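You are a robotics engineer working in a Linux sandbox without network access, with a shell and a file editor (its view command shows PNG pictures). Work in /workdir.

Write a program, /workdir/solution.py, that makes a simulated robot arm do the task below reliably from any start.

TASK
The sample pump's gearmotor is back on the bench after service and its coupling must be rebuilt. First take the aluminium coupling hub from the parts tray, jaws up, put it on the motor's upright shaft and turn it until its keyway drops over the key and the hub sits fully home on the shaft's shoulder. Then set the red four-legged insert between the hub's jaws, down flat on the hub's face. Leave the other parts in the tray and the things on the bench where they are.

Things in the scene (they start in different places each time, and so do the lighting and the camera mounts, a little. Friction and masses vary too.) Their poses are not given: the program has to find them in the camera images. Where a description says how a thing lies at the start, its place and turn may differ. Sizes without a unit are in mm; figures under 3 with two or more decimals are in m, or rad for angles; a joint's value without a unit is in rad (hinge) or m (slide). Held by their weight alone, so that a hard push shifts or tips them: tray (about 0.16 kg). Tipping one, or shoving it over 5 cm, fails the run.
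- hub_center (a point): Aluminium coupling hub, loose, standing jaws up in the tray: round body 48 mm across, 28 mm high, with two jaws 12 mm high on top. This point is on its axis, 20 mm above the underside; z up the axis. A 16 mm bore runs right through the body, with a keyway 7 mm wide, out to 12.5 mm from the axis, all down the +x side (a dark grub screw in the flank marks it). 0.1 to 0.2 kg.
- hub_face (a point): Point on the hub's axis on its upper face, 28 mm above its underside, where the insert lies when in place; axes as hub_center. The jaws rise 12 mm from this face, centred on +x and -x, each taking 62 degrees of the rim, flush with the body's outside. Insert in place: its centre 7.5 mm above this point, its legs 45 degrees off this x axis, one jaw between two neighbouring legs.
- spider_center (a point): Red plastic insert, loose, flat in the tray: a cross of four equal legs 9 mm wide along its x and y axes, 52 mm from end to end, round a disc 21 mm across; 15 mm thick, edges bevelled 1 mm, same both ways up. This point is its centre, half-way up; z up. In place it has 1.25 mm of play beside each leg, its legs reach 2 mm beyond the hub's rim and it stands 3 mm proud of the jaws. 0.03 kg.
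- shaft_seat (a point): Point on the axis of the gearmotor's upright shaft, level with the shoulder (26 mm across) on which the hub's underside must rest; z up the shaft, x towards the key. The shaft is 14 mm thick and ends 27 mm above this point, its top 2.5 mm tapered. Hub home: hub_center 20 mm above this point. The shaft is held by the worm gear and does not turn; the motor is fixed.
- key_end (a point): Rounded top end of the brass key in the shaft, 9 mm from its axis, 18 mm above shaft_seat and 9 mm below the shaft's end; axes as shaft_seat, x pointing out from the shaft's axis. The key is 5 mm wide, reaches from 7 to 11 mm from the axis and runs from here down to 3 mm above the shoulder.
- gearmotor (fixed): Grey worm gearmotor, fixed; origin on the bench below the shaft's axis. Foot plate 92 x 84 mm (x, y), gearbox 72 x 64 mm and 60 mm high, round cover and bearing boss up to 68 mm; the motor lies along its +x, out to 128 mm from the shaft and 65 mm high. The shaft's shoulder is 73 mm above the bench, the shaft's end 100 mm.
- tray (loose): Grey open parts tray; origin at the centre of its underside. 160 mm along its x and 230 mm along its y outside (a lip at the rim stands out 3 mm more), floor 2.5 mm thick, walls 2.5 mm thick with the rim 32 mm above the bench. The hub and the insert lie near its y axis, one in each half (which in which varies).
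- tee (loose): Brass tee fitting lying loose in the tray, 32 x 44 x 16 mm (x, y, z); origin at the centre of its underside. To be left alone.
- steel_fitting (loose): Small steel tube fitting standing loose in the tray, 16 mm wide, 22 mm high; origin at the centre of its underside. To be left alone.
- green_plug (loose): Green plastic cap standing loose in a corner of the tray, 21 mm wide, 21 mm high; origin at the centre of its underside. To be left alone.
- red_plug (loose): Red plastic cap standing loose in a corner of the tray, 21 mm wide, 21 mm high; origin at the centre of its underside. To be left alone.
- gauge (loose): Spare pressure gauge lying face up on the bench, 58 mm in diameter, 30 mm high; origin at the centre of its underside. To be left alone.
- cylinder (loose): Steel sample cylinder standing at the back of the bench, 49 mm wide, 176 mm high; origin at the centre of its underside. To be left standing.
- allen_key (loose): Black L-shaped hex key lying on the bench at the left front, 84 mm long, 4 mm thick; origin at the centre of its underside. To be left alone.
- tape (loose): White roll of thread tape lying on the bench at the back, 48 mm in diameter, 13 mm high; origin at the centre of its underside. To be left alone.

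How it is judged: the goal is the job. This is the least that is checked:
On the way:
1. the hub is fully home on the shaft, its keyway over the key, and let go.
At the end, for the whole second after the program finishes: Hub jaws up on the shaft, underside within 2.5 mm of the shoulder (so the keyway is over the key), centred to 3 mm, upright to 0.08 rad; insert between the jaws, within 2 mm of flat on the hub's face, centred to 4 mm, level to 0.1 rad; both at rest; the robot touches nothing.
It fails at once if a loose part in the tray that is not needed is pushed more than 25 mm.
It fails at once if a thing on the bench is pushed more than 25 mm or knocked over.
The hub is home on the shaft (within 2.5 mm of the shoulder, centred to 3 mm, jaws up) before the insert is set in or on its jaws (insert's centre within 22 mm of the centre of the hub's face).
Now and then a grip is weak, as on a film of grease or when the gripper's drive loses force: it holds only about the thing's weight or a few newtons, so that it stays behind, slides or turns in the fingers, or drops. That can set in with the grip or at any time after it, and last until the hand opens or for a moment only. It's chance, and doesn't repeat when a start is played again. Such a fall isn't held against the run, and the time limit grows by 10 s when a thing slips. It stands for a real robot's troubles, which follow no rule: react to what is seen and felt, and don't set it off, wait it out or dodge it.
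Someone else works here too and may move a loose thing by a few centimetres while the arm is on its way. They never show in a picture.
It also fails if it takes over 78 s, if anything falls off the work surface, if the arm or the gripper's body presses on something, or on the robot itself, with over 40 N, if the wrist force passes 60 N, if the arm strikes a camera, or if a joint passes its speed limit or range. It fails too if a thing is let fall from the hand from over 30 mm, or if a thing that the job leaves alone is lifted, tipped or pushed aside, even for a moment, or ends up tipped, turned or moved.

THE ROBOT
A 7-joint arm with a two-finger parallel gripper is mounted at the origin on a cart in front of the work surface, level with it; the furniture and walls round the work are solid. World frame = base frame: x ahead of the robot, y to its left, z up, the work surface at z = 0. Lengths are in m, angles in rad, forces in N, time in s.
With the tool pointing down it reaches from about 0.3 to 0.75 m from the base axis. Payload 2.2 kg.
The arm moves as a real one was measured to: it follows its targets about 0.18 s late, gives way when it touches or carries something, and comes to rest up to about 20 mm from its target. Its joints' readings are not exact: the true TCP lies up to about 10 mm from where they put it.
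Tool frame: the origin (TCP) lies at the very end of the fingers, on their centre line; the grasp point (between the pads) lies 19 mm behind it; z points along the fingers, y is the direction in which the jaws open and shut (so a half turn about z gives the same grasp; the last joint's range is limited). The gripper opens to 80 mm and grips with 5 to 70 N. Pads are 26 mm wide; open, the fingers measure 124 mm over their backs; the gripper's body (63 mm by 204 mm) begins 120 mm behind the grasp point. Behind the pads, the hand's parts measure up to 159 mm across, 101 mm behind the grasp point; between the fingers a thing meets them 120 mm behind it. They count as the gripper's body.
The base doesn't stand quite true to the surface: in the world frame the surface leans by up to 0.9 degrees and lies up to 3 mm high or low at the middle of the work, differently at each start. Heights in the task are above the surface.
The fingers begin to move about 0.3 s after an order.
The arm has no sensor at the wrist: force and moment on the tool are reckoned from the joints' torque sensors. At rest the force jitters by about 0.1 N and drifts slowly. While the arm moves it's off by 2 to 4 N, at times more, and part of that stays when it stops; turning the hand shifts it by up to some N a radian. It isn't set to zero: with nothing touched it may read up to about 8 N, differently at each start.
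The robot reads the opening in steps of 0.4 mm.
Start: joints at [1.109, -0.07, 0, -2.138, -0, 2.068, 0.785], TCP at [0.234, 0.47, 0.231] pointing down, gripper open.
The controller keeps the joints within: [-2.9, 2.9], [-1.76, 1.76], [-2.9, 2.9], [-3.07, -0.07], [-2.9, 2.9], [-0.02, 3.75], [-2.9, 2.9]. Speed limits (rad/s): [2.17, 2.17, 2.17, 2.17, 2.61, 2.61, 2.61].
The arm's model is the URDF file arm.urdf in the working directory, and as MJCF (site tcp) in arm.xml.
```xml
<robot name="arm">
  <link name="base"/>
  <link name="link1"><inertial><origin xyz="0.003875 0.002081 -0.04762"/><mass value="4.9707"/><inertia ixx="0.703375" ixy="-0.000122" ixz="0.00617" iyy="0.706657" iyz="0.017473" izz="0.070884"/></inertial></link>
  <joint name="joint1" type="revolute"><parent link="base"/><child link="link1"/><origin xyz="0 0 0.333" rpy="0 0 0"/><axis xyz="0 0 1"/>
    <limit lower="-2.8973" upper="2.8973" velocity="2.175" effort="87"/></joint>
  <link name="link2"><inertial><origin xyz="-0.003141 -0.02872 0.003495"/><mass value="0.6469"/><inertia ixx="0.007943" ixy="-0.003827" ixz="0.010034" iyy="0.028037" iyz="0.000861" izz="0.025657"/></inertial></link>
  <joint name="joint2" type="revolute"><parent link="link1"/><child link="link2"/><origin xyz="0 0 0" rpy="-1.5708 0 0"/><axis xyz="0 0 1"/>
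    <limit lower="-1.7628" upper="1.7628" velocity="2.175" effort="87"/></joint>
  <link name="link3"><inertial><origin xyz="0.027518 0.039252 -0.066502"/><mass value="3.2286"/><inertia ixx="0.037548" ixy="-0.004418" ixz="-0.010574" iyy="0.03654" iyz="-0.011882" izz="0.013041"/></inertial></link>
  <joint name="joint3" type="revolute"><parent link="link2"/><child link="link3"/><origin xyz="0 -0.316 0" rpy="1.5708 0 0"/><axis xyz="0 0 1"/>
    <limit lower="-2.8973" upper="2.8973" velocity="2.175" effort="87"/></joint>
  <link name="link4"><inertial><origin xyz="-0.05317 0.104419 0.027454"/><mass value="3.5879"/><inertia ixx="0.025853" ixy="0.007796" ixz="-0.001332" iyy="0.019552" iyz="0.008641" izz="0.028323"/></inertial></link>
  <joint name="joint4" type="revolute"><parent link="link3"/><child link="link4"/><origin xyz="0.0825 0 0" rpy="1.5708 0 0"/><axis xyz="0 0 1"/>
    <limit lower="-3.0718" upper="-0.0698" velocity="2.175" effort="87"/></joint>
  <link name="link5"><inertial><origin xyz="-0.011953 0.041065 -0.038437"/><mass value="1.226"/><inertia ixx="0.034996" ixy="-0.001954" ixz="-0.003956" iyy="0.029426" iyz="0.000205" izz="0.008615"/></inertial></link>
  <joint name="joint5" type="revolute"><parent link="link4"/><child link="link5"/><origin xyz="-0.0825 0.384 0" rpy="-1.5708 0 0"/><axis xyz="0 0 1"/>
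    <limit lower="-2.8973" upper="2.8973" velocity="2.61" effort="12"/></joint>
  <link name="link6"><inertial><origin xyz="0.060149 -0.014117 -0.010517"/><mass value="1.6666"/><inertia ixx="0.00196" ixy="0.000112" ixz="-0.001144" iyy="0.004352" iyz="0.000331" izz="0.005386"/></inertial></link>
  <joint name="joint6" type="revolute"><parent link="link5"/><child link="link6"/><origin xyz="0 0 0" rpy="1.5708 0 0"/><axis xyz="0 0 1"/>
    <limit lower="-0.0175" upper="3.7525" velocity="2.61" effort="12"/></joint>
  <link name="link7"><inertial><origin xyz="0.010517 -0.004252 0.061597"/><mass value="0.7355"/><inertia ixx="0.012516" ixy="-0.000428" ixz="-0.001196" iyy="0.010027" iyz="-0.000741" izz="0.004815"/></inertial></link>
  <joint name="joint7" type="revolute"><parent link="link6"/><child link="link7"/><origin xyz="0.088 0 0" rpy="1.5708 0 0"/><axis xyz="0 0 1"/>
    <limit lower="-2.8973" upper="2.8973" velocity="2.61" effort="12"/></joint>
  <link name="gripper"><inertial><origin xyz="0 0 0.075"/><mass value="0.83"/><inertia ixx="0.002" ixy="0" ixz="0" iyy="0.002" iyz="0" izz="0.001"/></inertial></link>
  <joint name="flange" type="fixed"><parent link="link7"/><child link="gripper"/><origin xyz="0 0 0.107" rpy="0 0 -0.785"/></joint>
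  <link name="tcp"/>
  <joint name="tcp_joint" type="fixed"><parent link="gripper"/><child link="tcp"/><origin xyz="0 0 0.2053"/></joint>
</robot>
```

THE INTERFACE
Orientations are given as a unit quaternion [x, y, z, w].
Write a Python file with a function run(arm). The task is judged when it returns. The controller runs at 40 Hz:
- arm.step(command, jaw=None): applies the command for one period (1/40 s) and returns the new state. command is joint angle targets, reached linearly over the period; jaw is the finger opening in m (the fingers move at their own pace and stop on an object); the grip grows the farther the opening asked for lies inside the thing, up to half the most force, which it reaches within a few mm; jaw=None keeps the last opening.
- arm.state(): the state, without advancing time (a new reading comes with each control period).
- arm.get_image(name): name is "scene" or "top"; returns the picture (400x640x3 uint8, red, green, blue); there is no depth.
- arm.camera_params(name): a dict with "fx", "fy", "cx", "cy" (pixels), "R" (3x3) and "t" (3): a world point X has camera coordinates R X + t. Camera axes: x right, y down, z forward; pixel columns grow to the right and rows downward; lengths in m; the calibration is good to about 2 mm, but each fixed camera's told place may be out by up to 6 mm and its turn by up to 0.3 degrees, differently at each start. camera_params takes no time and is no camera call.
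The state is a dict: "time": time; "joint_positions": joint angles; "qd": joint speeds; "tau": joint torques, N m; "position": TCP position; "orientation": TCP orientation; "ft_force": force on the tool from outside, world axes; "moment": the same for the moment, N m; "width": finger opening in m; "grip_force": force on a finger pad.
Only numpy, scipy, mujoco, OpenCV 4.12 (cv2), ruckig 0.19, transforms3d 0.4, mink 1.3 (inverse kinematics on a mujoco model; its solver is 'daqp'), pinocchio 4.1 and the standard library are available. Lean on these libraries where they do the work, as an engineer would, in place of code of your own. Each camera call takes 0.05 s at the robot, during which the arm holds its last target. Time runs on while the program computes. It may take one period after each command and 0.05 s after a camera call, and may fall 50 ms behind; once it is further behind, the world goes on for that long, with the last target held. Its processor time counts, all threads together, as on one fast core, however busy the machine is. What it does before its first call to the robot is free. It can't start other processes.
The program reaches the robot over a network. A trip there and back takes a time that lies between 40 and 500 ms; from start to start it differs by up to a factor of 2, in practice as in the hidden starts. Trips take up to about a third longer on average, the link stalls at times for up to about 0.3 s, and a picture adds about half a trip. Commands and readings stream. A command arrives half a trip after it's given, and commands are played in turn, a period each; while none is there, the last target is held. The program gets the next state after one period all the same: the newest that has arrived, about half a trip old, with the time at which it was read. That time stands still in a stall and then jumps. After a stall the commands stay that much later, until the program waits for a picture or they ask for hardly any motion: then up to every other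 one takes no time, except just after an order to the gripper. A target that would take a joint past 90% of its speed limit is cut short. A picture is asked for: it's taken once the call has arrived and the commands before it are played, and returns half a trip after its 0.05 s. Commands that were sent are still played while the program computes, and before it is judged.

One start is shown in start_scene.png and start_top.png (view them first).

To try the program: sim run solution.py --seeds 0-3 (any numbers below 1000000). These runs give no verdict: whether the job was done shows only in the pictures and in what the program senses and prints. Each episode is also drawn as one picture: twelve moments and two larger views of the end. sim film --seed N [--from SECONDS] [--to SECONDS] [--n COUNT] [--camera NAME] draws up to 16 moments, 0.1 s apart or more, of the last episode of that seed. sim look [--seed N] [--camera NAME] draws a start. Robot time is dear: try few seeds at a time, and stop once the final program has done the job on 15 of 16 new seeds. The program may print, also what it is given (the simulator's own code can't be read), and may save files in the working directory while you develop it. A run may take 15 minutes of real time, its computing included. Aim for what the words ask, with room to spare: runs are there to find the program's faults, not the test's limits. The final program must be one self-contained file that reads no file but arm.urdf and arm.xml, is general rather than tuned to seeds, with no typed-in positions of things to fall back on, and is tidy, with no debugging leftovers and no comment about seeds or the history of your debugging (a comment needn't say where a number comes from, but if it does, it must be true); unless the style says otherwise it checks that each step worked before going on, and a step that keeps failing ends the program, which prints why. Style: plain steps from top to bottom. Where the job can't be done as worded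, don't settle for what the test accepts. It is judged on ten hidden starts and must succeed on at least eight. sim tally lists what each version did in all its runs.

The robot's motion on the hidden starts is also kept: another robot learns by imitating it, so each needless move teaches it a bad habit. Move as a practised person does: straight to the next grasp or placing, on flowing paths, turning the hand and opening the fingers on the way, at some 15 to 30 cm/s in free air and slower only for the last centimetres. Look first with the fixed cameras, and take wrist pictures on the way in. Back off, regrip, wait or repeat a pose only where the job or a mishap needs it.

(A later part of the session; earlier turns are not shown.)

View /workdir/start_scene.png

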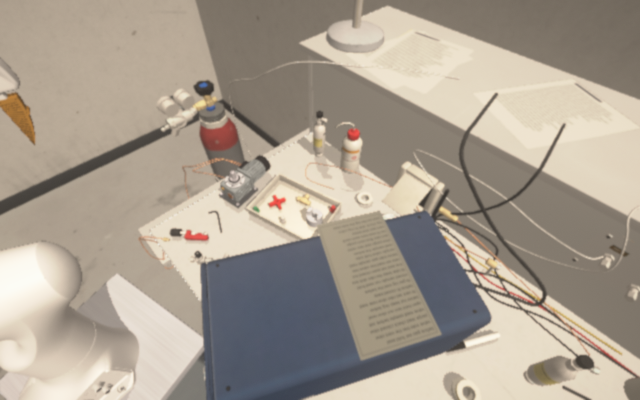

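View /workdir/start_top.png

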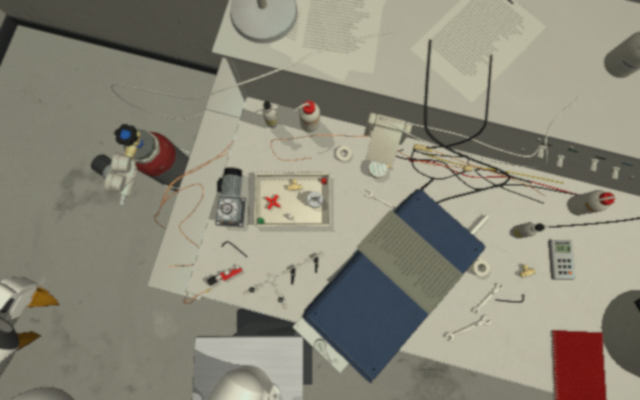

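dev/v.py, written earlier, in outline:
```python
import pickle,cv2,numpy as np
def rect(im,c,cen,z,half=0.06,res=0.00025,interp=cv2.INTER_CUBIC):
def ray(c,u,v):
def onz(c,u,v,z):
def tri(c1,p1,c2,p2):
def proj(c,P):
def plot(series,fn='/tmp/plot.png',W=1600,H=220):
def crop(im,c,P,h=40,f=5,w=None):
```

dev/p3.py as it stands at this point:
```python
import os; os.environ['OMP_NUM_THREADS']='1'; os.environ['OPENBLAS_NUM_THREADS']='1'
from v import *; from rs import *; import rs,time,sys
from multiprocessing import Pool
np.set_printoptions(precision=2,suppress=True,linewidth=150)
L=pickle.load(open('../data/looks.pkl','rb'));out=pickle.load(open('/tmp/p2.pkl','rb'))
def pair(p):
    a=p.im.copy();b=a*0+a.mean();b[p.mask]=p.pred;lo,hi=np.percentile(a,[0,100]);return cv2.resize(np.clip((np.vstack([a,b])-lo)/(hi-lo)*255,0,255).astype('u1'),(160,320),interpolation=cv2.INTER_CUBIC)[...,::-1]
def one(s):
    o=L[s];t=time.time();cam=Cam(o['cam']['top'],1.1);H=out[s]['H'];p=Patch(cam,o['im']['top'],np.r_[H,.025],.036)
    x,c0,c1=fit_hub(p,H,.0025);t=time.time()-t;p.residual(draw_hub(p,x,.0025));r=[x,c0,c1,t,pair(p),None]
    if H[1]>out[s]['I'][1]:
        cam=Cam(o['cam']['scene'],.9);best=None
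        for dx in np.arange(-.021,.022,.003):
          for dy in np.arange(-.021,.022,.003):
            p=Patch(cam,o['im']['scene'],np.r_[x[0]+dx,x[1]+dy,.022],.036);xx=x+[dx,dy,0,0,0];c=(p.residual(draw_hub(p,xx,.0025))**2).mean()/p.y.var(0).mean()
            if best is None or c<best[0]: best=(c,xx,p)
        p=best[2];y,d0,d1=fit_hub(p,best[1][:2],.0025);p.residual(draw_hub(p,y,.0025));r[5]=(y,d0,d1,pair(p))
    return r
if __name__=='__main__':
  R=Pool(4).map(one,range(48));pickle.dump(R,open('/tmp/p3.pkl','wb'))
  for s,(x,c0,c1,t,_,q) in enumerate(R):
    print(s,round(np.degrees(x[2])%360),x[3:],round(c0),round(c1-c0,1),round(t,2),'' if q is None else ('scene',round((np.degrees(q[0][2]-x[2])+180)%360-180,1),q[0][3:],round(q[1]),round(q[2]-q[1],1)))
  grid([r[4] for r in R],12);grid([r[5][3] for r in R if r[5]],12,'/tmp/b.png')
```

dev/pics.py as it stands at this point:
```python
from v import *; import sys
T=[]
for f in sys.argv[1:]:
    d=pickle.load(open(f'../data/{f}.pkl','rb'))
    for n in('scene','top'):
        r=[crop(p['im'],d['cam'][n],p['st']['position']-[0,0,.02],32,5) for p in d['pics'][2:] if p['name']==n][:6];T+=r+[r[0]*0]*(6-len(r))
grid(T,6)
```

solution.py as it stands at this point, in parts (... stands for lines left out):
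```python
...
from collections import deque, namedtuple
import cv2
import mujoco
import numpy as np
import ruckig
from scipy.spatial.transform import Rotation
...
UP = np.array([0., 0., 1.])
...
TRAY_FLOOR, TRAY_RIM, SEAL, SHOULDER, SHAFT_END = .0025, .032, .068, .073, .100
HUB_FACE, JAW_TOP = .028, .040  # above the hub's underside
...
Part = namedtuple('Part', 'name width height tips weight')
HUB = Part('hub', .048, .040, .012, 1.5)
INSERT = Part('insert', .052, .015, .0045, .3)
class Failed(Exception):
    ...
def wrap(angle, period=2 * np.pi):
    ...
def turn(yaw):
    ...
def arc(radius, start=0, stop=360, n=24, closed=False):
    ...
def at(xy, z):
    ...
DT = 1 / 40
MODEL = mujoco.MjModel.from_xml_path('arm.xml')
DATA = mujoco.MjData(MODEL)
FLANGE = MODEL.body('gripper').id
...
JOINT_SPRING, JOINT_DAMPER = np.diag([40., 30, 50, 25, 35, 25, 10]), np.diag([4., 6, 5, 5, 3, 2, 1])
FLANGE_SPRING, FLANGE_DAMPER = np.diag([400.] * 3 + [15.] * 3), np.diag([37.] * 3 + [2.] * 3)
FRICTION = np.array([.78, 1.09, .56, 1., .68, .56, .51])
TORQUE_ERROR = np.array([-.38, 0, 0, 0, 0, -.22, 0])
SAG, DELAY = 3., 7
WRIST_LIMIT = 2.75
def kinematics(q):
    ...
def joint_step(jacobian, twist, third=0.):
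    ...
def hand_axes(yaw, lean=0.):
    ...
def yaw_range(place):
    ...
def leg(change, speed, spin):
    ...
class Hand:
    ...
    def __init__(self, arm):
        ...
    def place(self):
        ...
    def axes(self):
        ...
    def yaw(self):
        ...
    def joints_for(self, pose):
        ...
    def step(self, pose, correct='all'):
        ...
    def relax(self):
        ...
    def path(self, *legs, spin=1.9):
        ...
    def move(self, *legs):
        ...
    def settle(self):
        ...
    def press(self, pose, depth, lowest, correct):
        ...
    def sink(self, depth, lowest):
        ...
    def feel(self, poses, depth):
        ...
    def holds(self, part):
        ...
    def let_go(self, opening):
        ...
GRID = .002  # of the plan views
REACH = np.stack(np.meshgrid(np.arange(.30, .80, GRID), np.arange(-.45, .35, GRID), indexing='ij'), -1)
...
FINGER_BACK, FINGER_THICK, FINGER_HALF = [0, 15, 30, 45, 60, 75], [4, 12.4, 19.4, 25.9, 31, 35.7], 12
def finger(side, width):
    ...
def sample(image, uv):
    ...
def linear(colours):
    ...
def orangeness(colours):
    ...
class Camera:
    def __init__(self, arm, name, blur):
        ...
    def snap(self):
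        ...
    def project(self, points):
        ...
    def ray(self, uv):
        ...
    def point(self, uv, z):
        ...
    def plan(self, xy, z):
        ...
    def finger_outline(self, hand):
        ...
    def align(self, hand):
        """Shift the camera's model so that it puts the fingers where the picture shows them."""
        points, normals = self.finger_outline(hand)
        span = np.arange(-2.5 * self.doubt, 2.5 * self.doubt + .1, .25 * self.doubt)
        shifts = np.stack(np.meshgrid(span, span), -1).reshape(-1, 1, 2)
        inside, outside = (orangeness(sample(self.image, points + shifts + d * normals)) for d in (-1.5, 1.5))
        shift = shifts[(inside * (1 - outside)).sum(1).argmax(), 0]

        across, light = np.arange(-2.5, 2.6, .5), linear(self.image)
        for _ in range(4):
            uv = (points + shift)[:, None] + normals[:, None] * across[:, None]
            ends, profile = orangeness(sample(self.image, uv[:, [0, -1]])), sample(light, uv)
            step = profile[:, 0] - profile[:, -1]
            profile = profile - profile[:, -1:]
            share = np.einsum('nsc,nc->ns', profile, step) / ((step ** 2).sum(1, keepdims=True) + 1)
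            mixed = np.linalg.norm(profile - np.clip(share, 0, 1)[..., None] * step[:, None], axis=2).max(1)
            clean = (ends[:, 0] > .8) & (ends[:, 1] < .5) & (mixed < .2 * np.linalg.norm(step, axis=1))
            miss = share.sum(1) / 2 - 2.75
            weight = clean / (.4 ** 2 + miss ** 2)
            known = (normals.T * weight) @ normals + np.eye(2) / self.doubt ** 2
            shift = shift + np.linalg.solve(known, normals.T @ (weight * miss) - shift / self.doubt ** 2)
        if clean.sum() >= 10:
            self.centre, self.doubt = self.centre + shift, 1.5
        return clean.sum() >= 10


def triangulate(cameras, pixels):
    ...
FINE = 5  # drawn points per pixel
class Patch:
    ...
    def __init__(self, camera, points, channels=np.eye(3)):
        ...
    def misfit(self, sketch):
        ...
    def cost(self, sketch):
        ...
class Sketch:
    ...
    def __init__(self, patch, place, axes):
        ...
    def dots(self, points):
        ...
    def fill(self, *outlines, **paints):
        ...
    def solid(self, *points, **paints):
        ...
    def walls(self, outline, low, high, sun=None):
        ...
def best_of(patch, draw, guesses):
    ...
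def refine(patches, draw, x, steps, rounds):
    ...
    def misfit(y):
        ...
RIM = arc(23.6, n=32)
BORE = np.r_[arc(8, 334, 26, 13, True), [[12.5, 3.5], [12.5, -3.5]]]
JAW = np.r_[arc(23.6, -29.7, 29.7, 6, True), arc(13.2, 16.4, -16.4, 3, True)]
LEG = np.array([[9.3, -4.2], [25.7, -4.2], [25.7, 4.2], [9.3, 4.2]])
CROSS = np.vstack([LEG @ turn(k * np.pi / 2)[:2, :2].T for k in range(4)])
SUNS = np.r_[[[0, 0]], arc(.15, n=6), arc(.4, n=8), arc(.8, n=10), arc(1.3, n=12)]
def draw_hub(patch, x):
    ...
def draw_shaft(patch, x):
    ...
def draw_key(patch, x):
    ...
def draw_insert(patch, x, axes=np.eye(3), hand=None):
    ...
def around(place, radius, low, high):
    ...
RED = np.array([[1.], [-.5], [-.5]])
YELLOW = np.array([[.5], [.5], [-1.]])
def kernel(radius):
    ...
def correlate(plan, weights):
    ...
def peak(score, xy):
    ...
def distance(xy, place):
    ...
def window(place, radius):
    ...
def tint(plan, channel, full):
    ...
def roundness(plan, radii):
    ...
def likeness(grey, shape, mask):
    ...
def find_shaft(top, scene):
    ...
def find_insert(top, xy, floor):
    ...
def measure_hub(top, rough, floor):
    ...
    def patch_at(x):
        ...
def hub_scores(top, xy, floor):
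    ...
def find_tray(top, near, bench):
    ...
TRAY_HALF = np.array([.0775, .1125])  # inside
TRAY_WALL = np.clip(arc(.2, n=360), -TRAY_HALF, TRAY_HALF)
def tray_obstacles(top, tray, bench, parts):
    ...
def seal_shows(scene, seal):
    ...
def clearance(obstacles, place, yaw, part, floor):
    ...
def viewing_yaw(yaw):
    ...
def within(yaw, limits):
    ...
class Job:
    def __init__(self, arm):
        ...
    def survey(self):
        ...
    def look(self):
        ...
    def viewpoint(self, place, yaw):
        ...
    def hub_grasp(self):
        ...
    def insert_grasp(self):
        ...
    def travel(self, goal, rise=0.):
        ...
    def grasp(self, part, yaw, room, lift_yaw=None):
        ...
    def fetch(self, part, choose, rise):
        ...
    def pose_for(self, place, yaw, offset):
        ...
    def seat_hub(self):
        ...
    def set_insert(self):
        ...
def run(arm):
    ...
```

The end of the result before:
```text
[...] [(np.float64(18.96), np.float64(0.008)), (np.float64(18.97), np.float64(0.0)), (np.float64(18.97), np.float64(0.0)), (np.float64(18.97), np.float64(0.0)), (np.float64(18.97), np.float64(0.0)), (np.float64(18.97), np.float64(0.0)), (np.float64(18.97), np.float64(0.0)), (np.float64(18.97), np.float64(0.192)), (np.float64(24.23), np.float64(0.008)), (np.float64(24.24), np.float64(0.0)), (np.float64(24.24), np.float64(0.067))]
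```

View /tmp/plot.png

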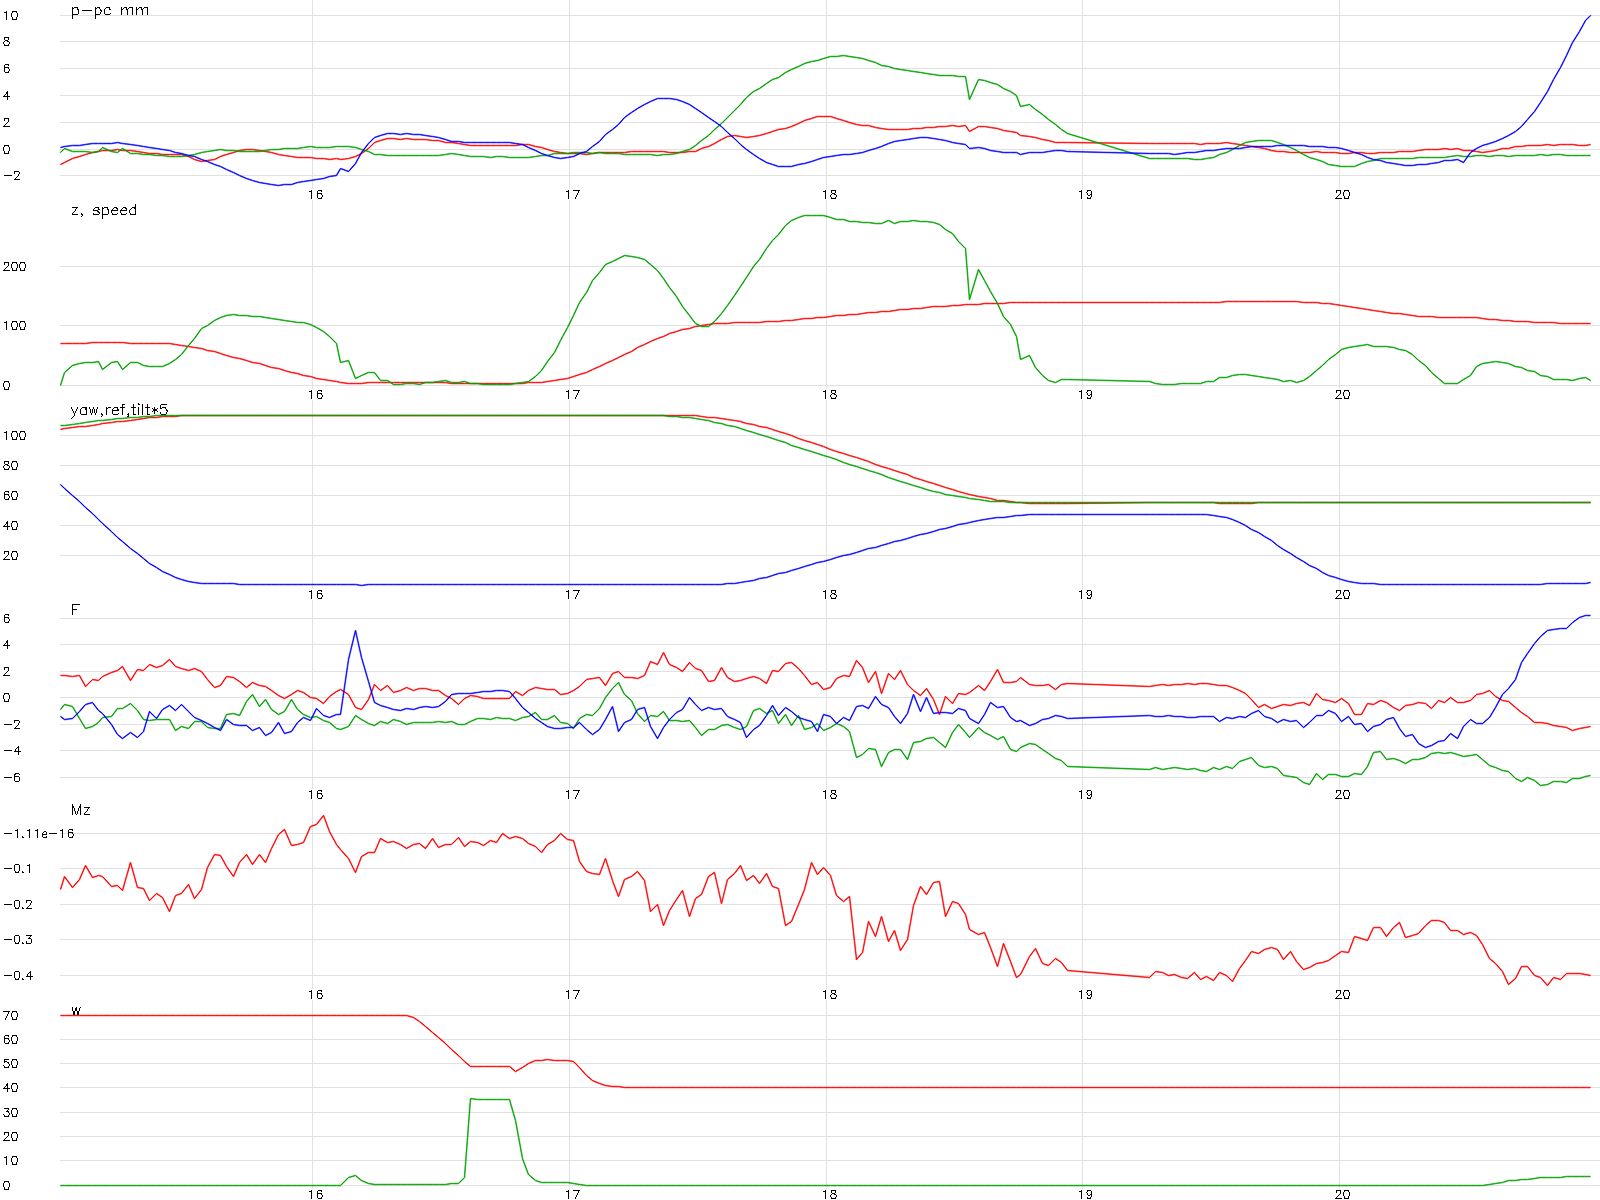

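```bash
cd /workdir; sim film --seed 1 --from 0 --to 0.1 --n 1 --camera scene; cd dev; python - <<'E'
from v import *
np.set_printoptions(precision=2,suppress=True,linewidth=170)
d=pickle.load(open('../data/r_dc74_0.pkl','rb'))
for n,f in(('top','part_1_1'),('scene','part_2_1')):
    F=cv2.imread(f'../pics/{f}.png');m=F.sum(2)>0;print(F.shape,np.where(m.any(0))[0][[0,-1]],np.where(m.any(1))[0][[0,-1]])
    F=F[:m.any(1).nonzero()[0][-1]+1,:m.any(0).nonzero()[0][-1]+1];cv2.imwrite(f'/tmp/{n}.png',F)
E
```

View /workdir/pics/part_1_1.png

```text
picture: /workdir/pics/part_2_1.png
(450, 1200, 3) [  0 599] [  0 449]
(450, 1200, 3) [  0 599] [  0 449]
```

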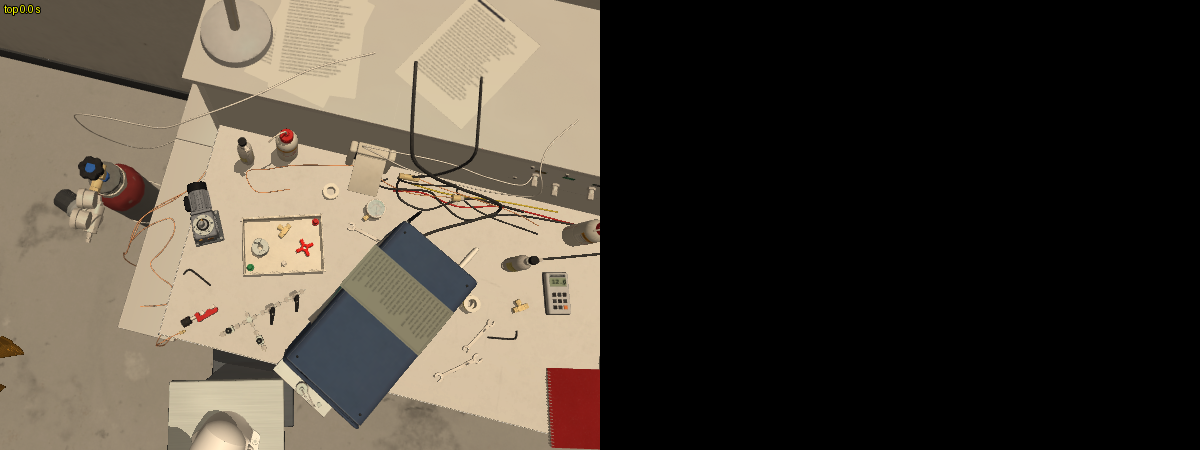

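```bash
cd /workdir/dev; python - <<'E'
from v import *
from scipy.optimize import least_squares
np.set_printoptions(precision=4,suppress=True,linewidth=170)
d=pickle.load(open('../data/r_dc74_0.pkl','rb'));sift=cv2.SIFT_create(contrastThreshold=.01)
def feats(g):
    g=cv2.resize(g,None,fx=2,fy=2,interpolation=cv2.INTER_CUBIC); k,e=sift.detectAndCompute(g,None); return (np.array([p.pt for p in k])+.25)/2-.5,e
for n in('top','scene'):
    a=cv2.GaussianBlur(cv2.imread(f'/tmp/{n}.png',0),(0,0),1);b=cv2.cvtColor([p for p in d['pics'] if p['name']==n][0]['im'],cv2.COLOR_RGB2GRAY);c=d['cam'][n]
    (pa,ea),(pb,eb)=feats(a),feats(b);m=[x for x,y in cv2.BFMatcher().knnMatch(ea,eb,k=2) if x.distance<.7*y.distance]
    A=pa[[x.queryIdx for x in m]]-[299.5,224.5];B=pb[[x.trainIdx for x in m]]
    def F(x): r2=(A**2).sum(1,keepdims=True)*x[0]**2/c['fx']**2;return (A*x[0]*(1+x[3]*r2+x[4]*r2**2)+x[1:3]-B).ravel()
    r=least_squares(F,[1,320,200,0,0],loss='cauchy',f_scale=3);r=least_squares(F,r.x,loss='cauchy',f_scale=.3);print(n,len(m),r.x,np.median(abs(r.fun)),c['fx'],c['cx'],c['cy'],'film f if told is right',c['fx']/r.x[0],np.degrees(2*np.arctan(225*r.x[0]/c['fx'])))
E
```

```text
top 615 [  0.9513 320.095  187.3669  -0.0015   0.0033] 0.2069857438321776 447.7179745196338 320.0875464951708 187.35194927294555 film f if told is right 470.6462096816468 51.10176518437332
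scene 688 [  0.9116 319.772  203.1042  -0.0021   0.0018] 0.13412949476821723 302.48421256021265 319.78123567796325 203.10658553215688 film f if told is right 331.82418050378504 68.2800312669882
```

```bash
cd /workdir/dev; cat > f3.py <<'E'
import os,sys; os.environ['OPENBLAS_NUM_THREADS']='1'; os.chdir('/workdir'); sys.path[:0]=['/workdir','/workdir/dev']
import glob,hashlib
from v import *; import solution as S, f2
from scipy.spatial.transform import Rotation as Rot
from scipy.optimize import least_squares
np.set_printoptions(precision=2,suppress=True,linewidth=170)
V=[]
for f in('e1','e2'):
    d=pickle.load(open(f'data/{f}.pkl','rb'))
    for i,p in enumerate(d['pics']):
        for n in('scene','top'):
            if n=='top' and (f,i) not in [('e1',0),('e1',1),('e1',2),('e2',1),('e2',2),('e2',5),('e2',6),('e2',7)]: continue
            if n=='scene' and (i==0 or (f,i) in[('e2',3),('e1',8),('e2',8)]): continue
            V.append(('f71b',n,p[n],d['cam'][n],p['st']))
for f in sorted(glob.glob('data/r_*.pkl')):
    d=pickle.load(open(f,'rb'))
    for p in d['pics']:
        if abs(p['st']['qd']).max()<.02 and not(p['name']=='scene' and p['k']==0) and (p['name']=='scene' or p['k']==0 or Rot.from_quat(p['st']['orientation']).as_matrix()[2,2]>-.995): V.append((f[7:11],p['name'],p['im'],d['cam'][p['name']],p['st']))
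seeds=sorted({v[0] for v in V});print(len(V),seeds)
ZS=np.array([0,10,20,35,50,65,80.])
KIN=[S.kinematics(v[4]['joint_positions']) for v in V]
def verts(k,x,side):
    v=V[k];e=x[10+19*seeds.index(v[0]):][:19];p,R,J,_=KIN[k];tw=J@e[:7]*1e-3;c=v[3];ce=e[7:13] if v[1]=='top' else e[13:19]
    w=v[4]['width']*500+x[8]+x[9]*(v[4]['grip_force']>5)
    P=np.array([[sx*x[7],side*(w+kk*t),-z] for z,t in zip(ZS,x[:7]) for sx in(-1,1) for kk in(0,1)])@R.T*1e-3
    P=p+tw[:3]+P+np.cross(tw[3:],P);P=(P+ce[:3]*1e-3)@c['R'].T+c['t'];P=P+np.cross(ce[3:]*1e-3,P)
    return P[:,:2]/P[:,2:]*c['fx']+[c['cx'],c['cy']]
x=np.r_[1.5,7,12.4,19.4,25.9,31,35.7,12,0,0,np.zeros(19*len(seeds))]
def edges(im,p,n):
    im=im.astype('f');s=np.arange(-2.5,2.6,.5);uv=p[:,None]+n[:,None]*s[:,None];e=S.orangeness(S.sample(im,uv[:,[0,-1]]));pr=S.sample(S.linear(im),uv);st=pr[:,0]-pr[:,-1];pr=pr-pr[:,-1:]
    sh=np.einsum('nsc,nc->ns',pr,st)/((st**2).sum(1,keepdims=True)+1);mx=np.linalg.norm(pr-np.clip(sh,0,1)[...,None]*st[:,None],axis=2).max(1)
    return sh.sum(1)/2-2.75,(e[:,0]>.8)&(e[:,1]<.5)&(mx<.2*np.linalg.norm(st,axis=1))
for it in range(5):
    obs=[]
    for k,v in enumerate(V):
        U=[verts(k,x,s) for s in(-1,1)];G=[]
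        for s,uv,ot in zip((-1,1),U,U[::-1]):
            Sm=f2.samples(uv,cv2.convexHull(uv.astype('f'),returnPoints=False)[:,0]);p,n=f2.pts(uv,Sm);oh=cv2.convexHull(ot.astype('f'));m=np.array([cv2.pointPolygonTest(oh,a.tolist(),True)<-2 for a in p]);G.append((s,Sm[m],p[m],n[m]))
        sh=0
        if it==0:
            p,n=np.vstack([g[2] for g in G]),np.vstack([g[3] for g in G]);sp=np.arange(-8,8.1,.5);sf=np.stack(np.meshgrid(sp,sp),-1).reshape(-1,1,2);a,b=(S.orangeness(S.sample(v[2].astype('f'),p+sf+d*n)) for d in(-1.5,1.5));sh=sf[(a*(1-b)).sum(1).argmax(),0]
        for s,Sm,p,n in G:
            if len(p)==0: continue
            e,ok=edges(v[2],p+sh,n)
            if ok.any(): obs.append((k,s,Sm[ok],(p+sh+n*e[:,None])[ok]))
    def R_(x):
        r=[]
        for k,s,Sm,E in obs:
            p,n=f2.pts(verts(k,x,s),Sm);r.append(((E-p)*n).sum(1))
        return r
    pri=np.tile(np.r_[[8]*7,[3.5]*3,[3]*3,[3.5]*3,[3]*3],len(seeds))
    F=lambda x:np.r_[np.concatenate(R_(x)),x[10:]/pri*.5,np.diff(x[:7],2)*.1]
    for j in range(4):
        r=F(x);w=1/np.sqrt(1+(r/(.4 if it or j>1 else 5))**2);w[-len(pri)-5:]=1;J=np.stack([(F(x+e*.01)-r)/.01 for e in np.eye(len(x))],1);x=x-np.linalg.lstsq(J*w[:,None],r*w,rcond=None)[0]
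    print(x[:10],np.median(abs(r)))
print(x[10:].reshape(-1,19))
r=R_(x)
for k,v in enumerate(V):
    N=[f2.pts(verts(k,x,o[1]),o[2])[1] for o in obs if o[0]==k];e=[a for a,o in zip(r,obs) if o[0]==k]
    if not N: print('none');continue
    N=np.vstack(N);e=np.concatenate(e);m=abs(e)<.8;print(v[0],v[1],v[4]['position'],len(e),np.linalg.lstsq(np.c_[N,N[:,0]*0+1][m],e[m],rcond=None)[0])
E
time python f3.py; python - <<'E'
from v import *
d=pickle.load(open('../data/r_0062_0.pkl','rb'))
print([(round(l['time'],2),round(l['position'][2]*1e3,1),round(l['ft_force'][2],1)) for l in d['log'] if 18<l['time']<18.9][::2])
E
```

```text
44 ['0062', 'dc74', 'f71b']
[ 2.05  8.32 13.33 20.32 26.4  30.95 37.08 12.59 -0.26 -0.1 ] 0.16558203744224892
[ 2.09  8.07 13.06 20.19 25.96 31.34 36.53 12.73 -0.24 -0.2 ] 0.1586196597022634
[ 2.1   8.07 13.04 20.13 26.29 30.52 37.14 12.72 -0.24 -0.19] 0.15544045269952367
[ 2.11  8.03 12.94 20.17 25.97 31.34 36.5  12.73 -0.24 -0.19] 0.16071234904798526
[ 2.19  8.06 13.06 20.16 26.33 30.57 37.17 12.72 -0.25 -0.21] 0.15747595344638662
[[  3.11   3.6    2.45   1.39  22.96   0.13  -8.84   2.18  -0.57   1.87   0.67  -1.26   0.78  -1.85   2.8   -0.18  -0.15  -3.91   1.68]
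 [  2.75  -7.11   2.97  -6.5   14.33  -9.15   2.67  -0.29   2.56   3.52  -1.7   -3.95  -1.53   0.9   -0.45   2.42   1.48   0.52   2.95]
 [ -1.63  -2.52   0.64  -2.88  28.26  -2.48 -17.27   2.67   0.41   1.56   1.4   -1.81  -0.45  -1.87  -0.48   4.71   0.53  -1.98   2.59]]
f71b top [0.23 0.47 0.23] 75 [-0.13  0.02  0.07]
f71b scene [0.58 0.2  0.17] 65 [-0.09 -0.04  0.16]
f71b top [0.58 0.2  0.17] 15 [ 0.57 -0.01  0.12]
f71b scene [0.61 0.03 0.13] 69 [ 0.06 -0.75  0.26]
f71b top [0.61 0.03 0.13] 21 [ 0.06  0.35 -0.2 ]
f71b scene [0.61 0.03 0.13] 70 [ 0.03  0.16 -0.06]
f71b scene [0.61 0.03 0.13] 40 [-0.02 -0.03  0.06]
f71b scene [ 0.54 -0.13  0.11] 65 [ 0.06  0.15 -0.04]
f71b scene [ 0.53 -0.19  0.1 ] 65 [ 0.05 -0.09  0.03]
f71b scene [ 0.53 -0.25  0.08] 64 [-0.04  0.02 -0.06]
f71b scene [0.55 0.05 0.17] 69 [-0.04 -0.22  0.06]
f71b top [0.55 0.05 0.17] 11 [ 0.14 -1.58  0.52]
f71b scene [ 0.54 -0.22  0.08] 75 [-0.02 -0.19  0.04]
f71b top [ 0.54 -0.22  0.08] 17 [ 0.57  0.88 -0.59]
f71b scene [ 0.57 -0.14  0.15] 49 [-0.38 -0.38  0.22]
f71b scene [0.62 0.02 0.14] 70 [ 0.05  0.19 -0.2 ]
f71b top [0.62 0.02 0.14] 30 [ 0.03 -0.02 -0.1 ]
f71b scene [0.62 0.02 0.13] 65 [ 0.02 -0.25  0.1 ]
f71b top [0.62 0.02 0.13] 13 [ 0.16  0.53 -0.63]
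f71b scene [0.62 0.03 0.11] 61 [ 0.   -0.33  0.11]
f71b top [0.62 0.03 0.11] 14 [ 0.26  0.63 -0.68]
0062 top [0.23 0.47 0.23] 69 [-0.04  0.01  0.02]
0062 top [ 0.59 -0.21  0.07] 33 [-0.07  0.01  0.05]
0062 scene [ 0.59 -0.21  0.07] 88 [-0.05 -0.1   0.03]
0062 top [0.6  0.04 0.13] 24 [ 0.09 -0.13 -0.13]
0062 scene [0.6  0.04 0.13] 75 [-0.2  -0.32 -0.01]
0062 scene [0.6  0.04 0.14] 75 [-0.15 -0.84  0.25]
0062 scene [ 0.54 -0.1   0.07] 91 [0.1  0.22 0.03]
dc74 top [0.23 0.47 0.23] 80 [-0.02 -0.    0.03]
dc74 top [ 0.53 -0.08  0.07] 39 [ 0.04 -0.04  0.04]
dc74 scene [ 0.53 -0.08  0.07] 67 [ 0.06  0.24 -0.06]
dc74 top [0.58 0.04 0.14] 34 [-0.23 -0.19 -0.03]
dc74 scene [0.58 0.04 0.14] 57 [ 0.2   0.02 -0.04]
dc74 scene [0.59 0.05 0.14] 78 [-0.1   0.21 -0.12]
dc74 top [ 0.52 -0.21  0.07] 26 [ 0.24  0.2  -0.17]
dc74 scene [ 0.52 -0.21  0.07] 82 [-0.04 -0.14  0.06]
dc74 scene [0.58 0.05 0.16] 68 [ 0.08  0.09 -0.02]
f71b top [0.23 0.47 0.23] 76 [-0.12 -0.    0.07]
f71b top [ 0.54 -0.23  0.07] 33 [ 0.01 -0.06  0.06]
f71b scene [ 0.54 -0.23  0.07] 83 [ 0.15  0.28 -0.05]
f71b scene [0.61 0.02 0.14] 67 [ 0.15  0.41 -0.18]
f71b top [ 0.55 -0.12  0.07] 46 [-0.14  0.02  0.11]
f71b scene [ 0.55 -0.12  0.07] 89 [-0.07  0.05 -0.02]
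f71b scene [0.61 0.02 0.15] 73 [ 0.06  0.04 -0.08]
[(18.01, np.float64(34.0), np.float64(-5.2)), (18.06, np.float64(28.4), np.float64(-4.3)), (18.11, np.float64(22.9), np.float64(-4.1)), (18.16, np.float64(17.6), np.float64(-4.1)), (18.21, np.float64(12.4), np.float64(-3.5)), (18.26, np.float64(7.7), np.float64(-3.6)), (18.31, np.float64(3.9), np.float64(-4.7)), (18.36, np.float64(1.7), np.float64(4.0)), (18.41, np.float64(2.1), np.float64(-1.4)), (18.46, np.float64(2.6), np.float64(-3.9)), (18.51, np.float64(2.7), np.float64(-4.0)), (18.56, np.float64(2.6), np.float64(-4.1)), (18.61, np.float64(2.6), np.float64(-4.1)), (18.66, np.float64(2.4), np.float64(-4.0)), (18.71, np.float64(2.1), np.float64(-2.5)), (18.76, np.float64(2.1), np.float64(-2.4)), (18.81, np.float64(2.1), np.float64(-2.3)), (18.86, np.float64(2.1), np.float64(-2.0))]

real	0m12.120s
user	0m11.933s
sys	0m0.142s
```

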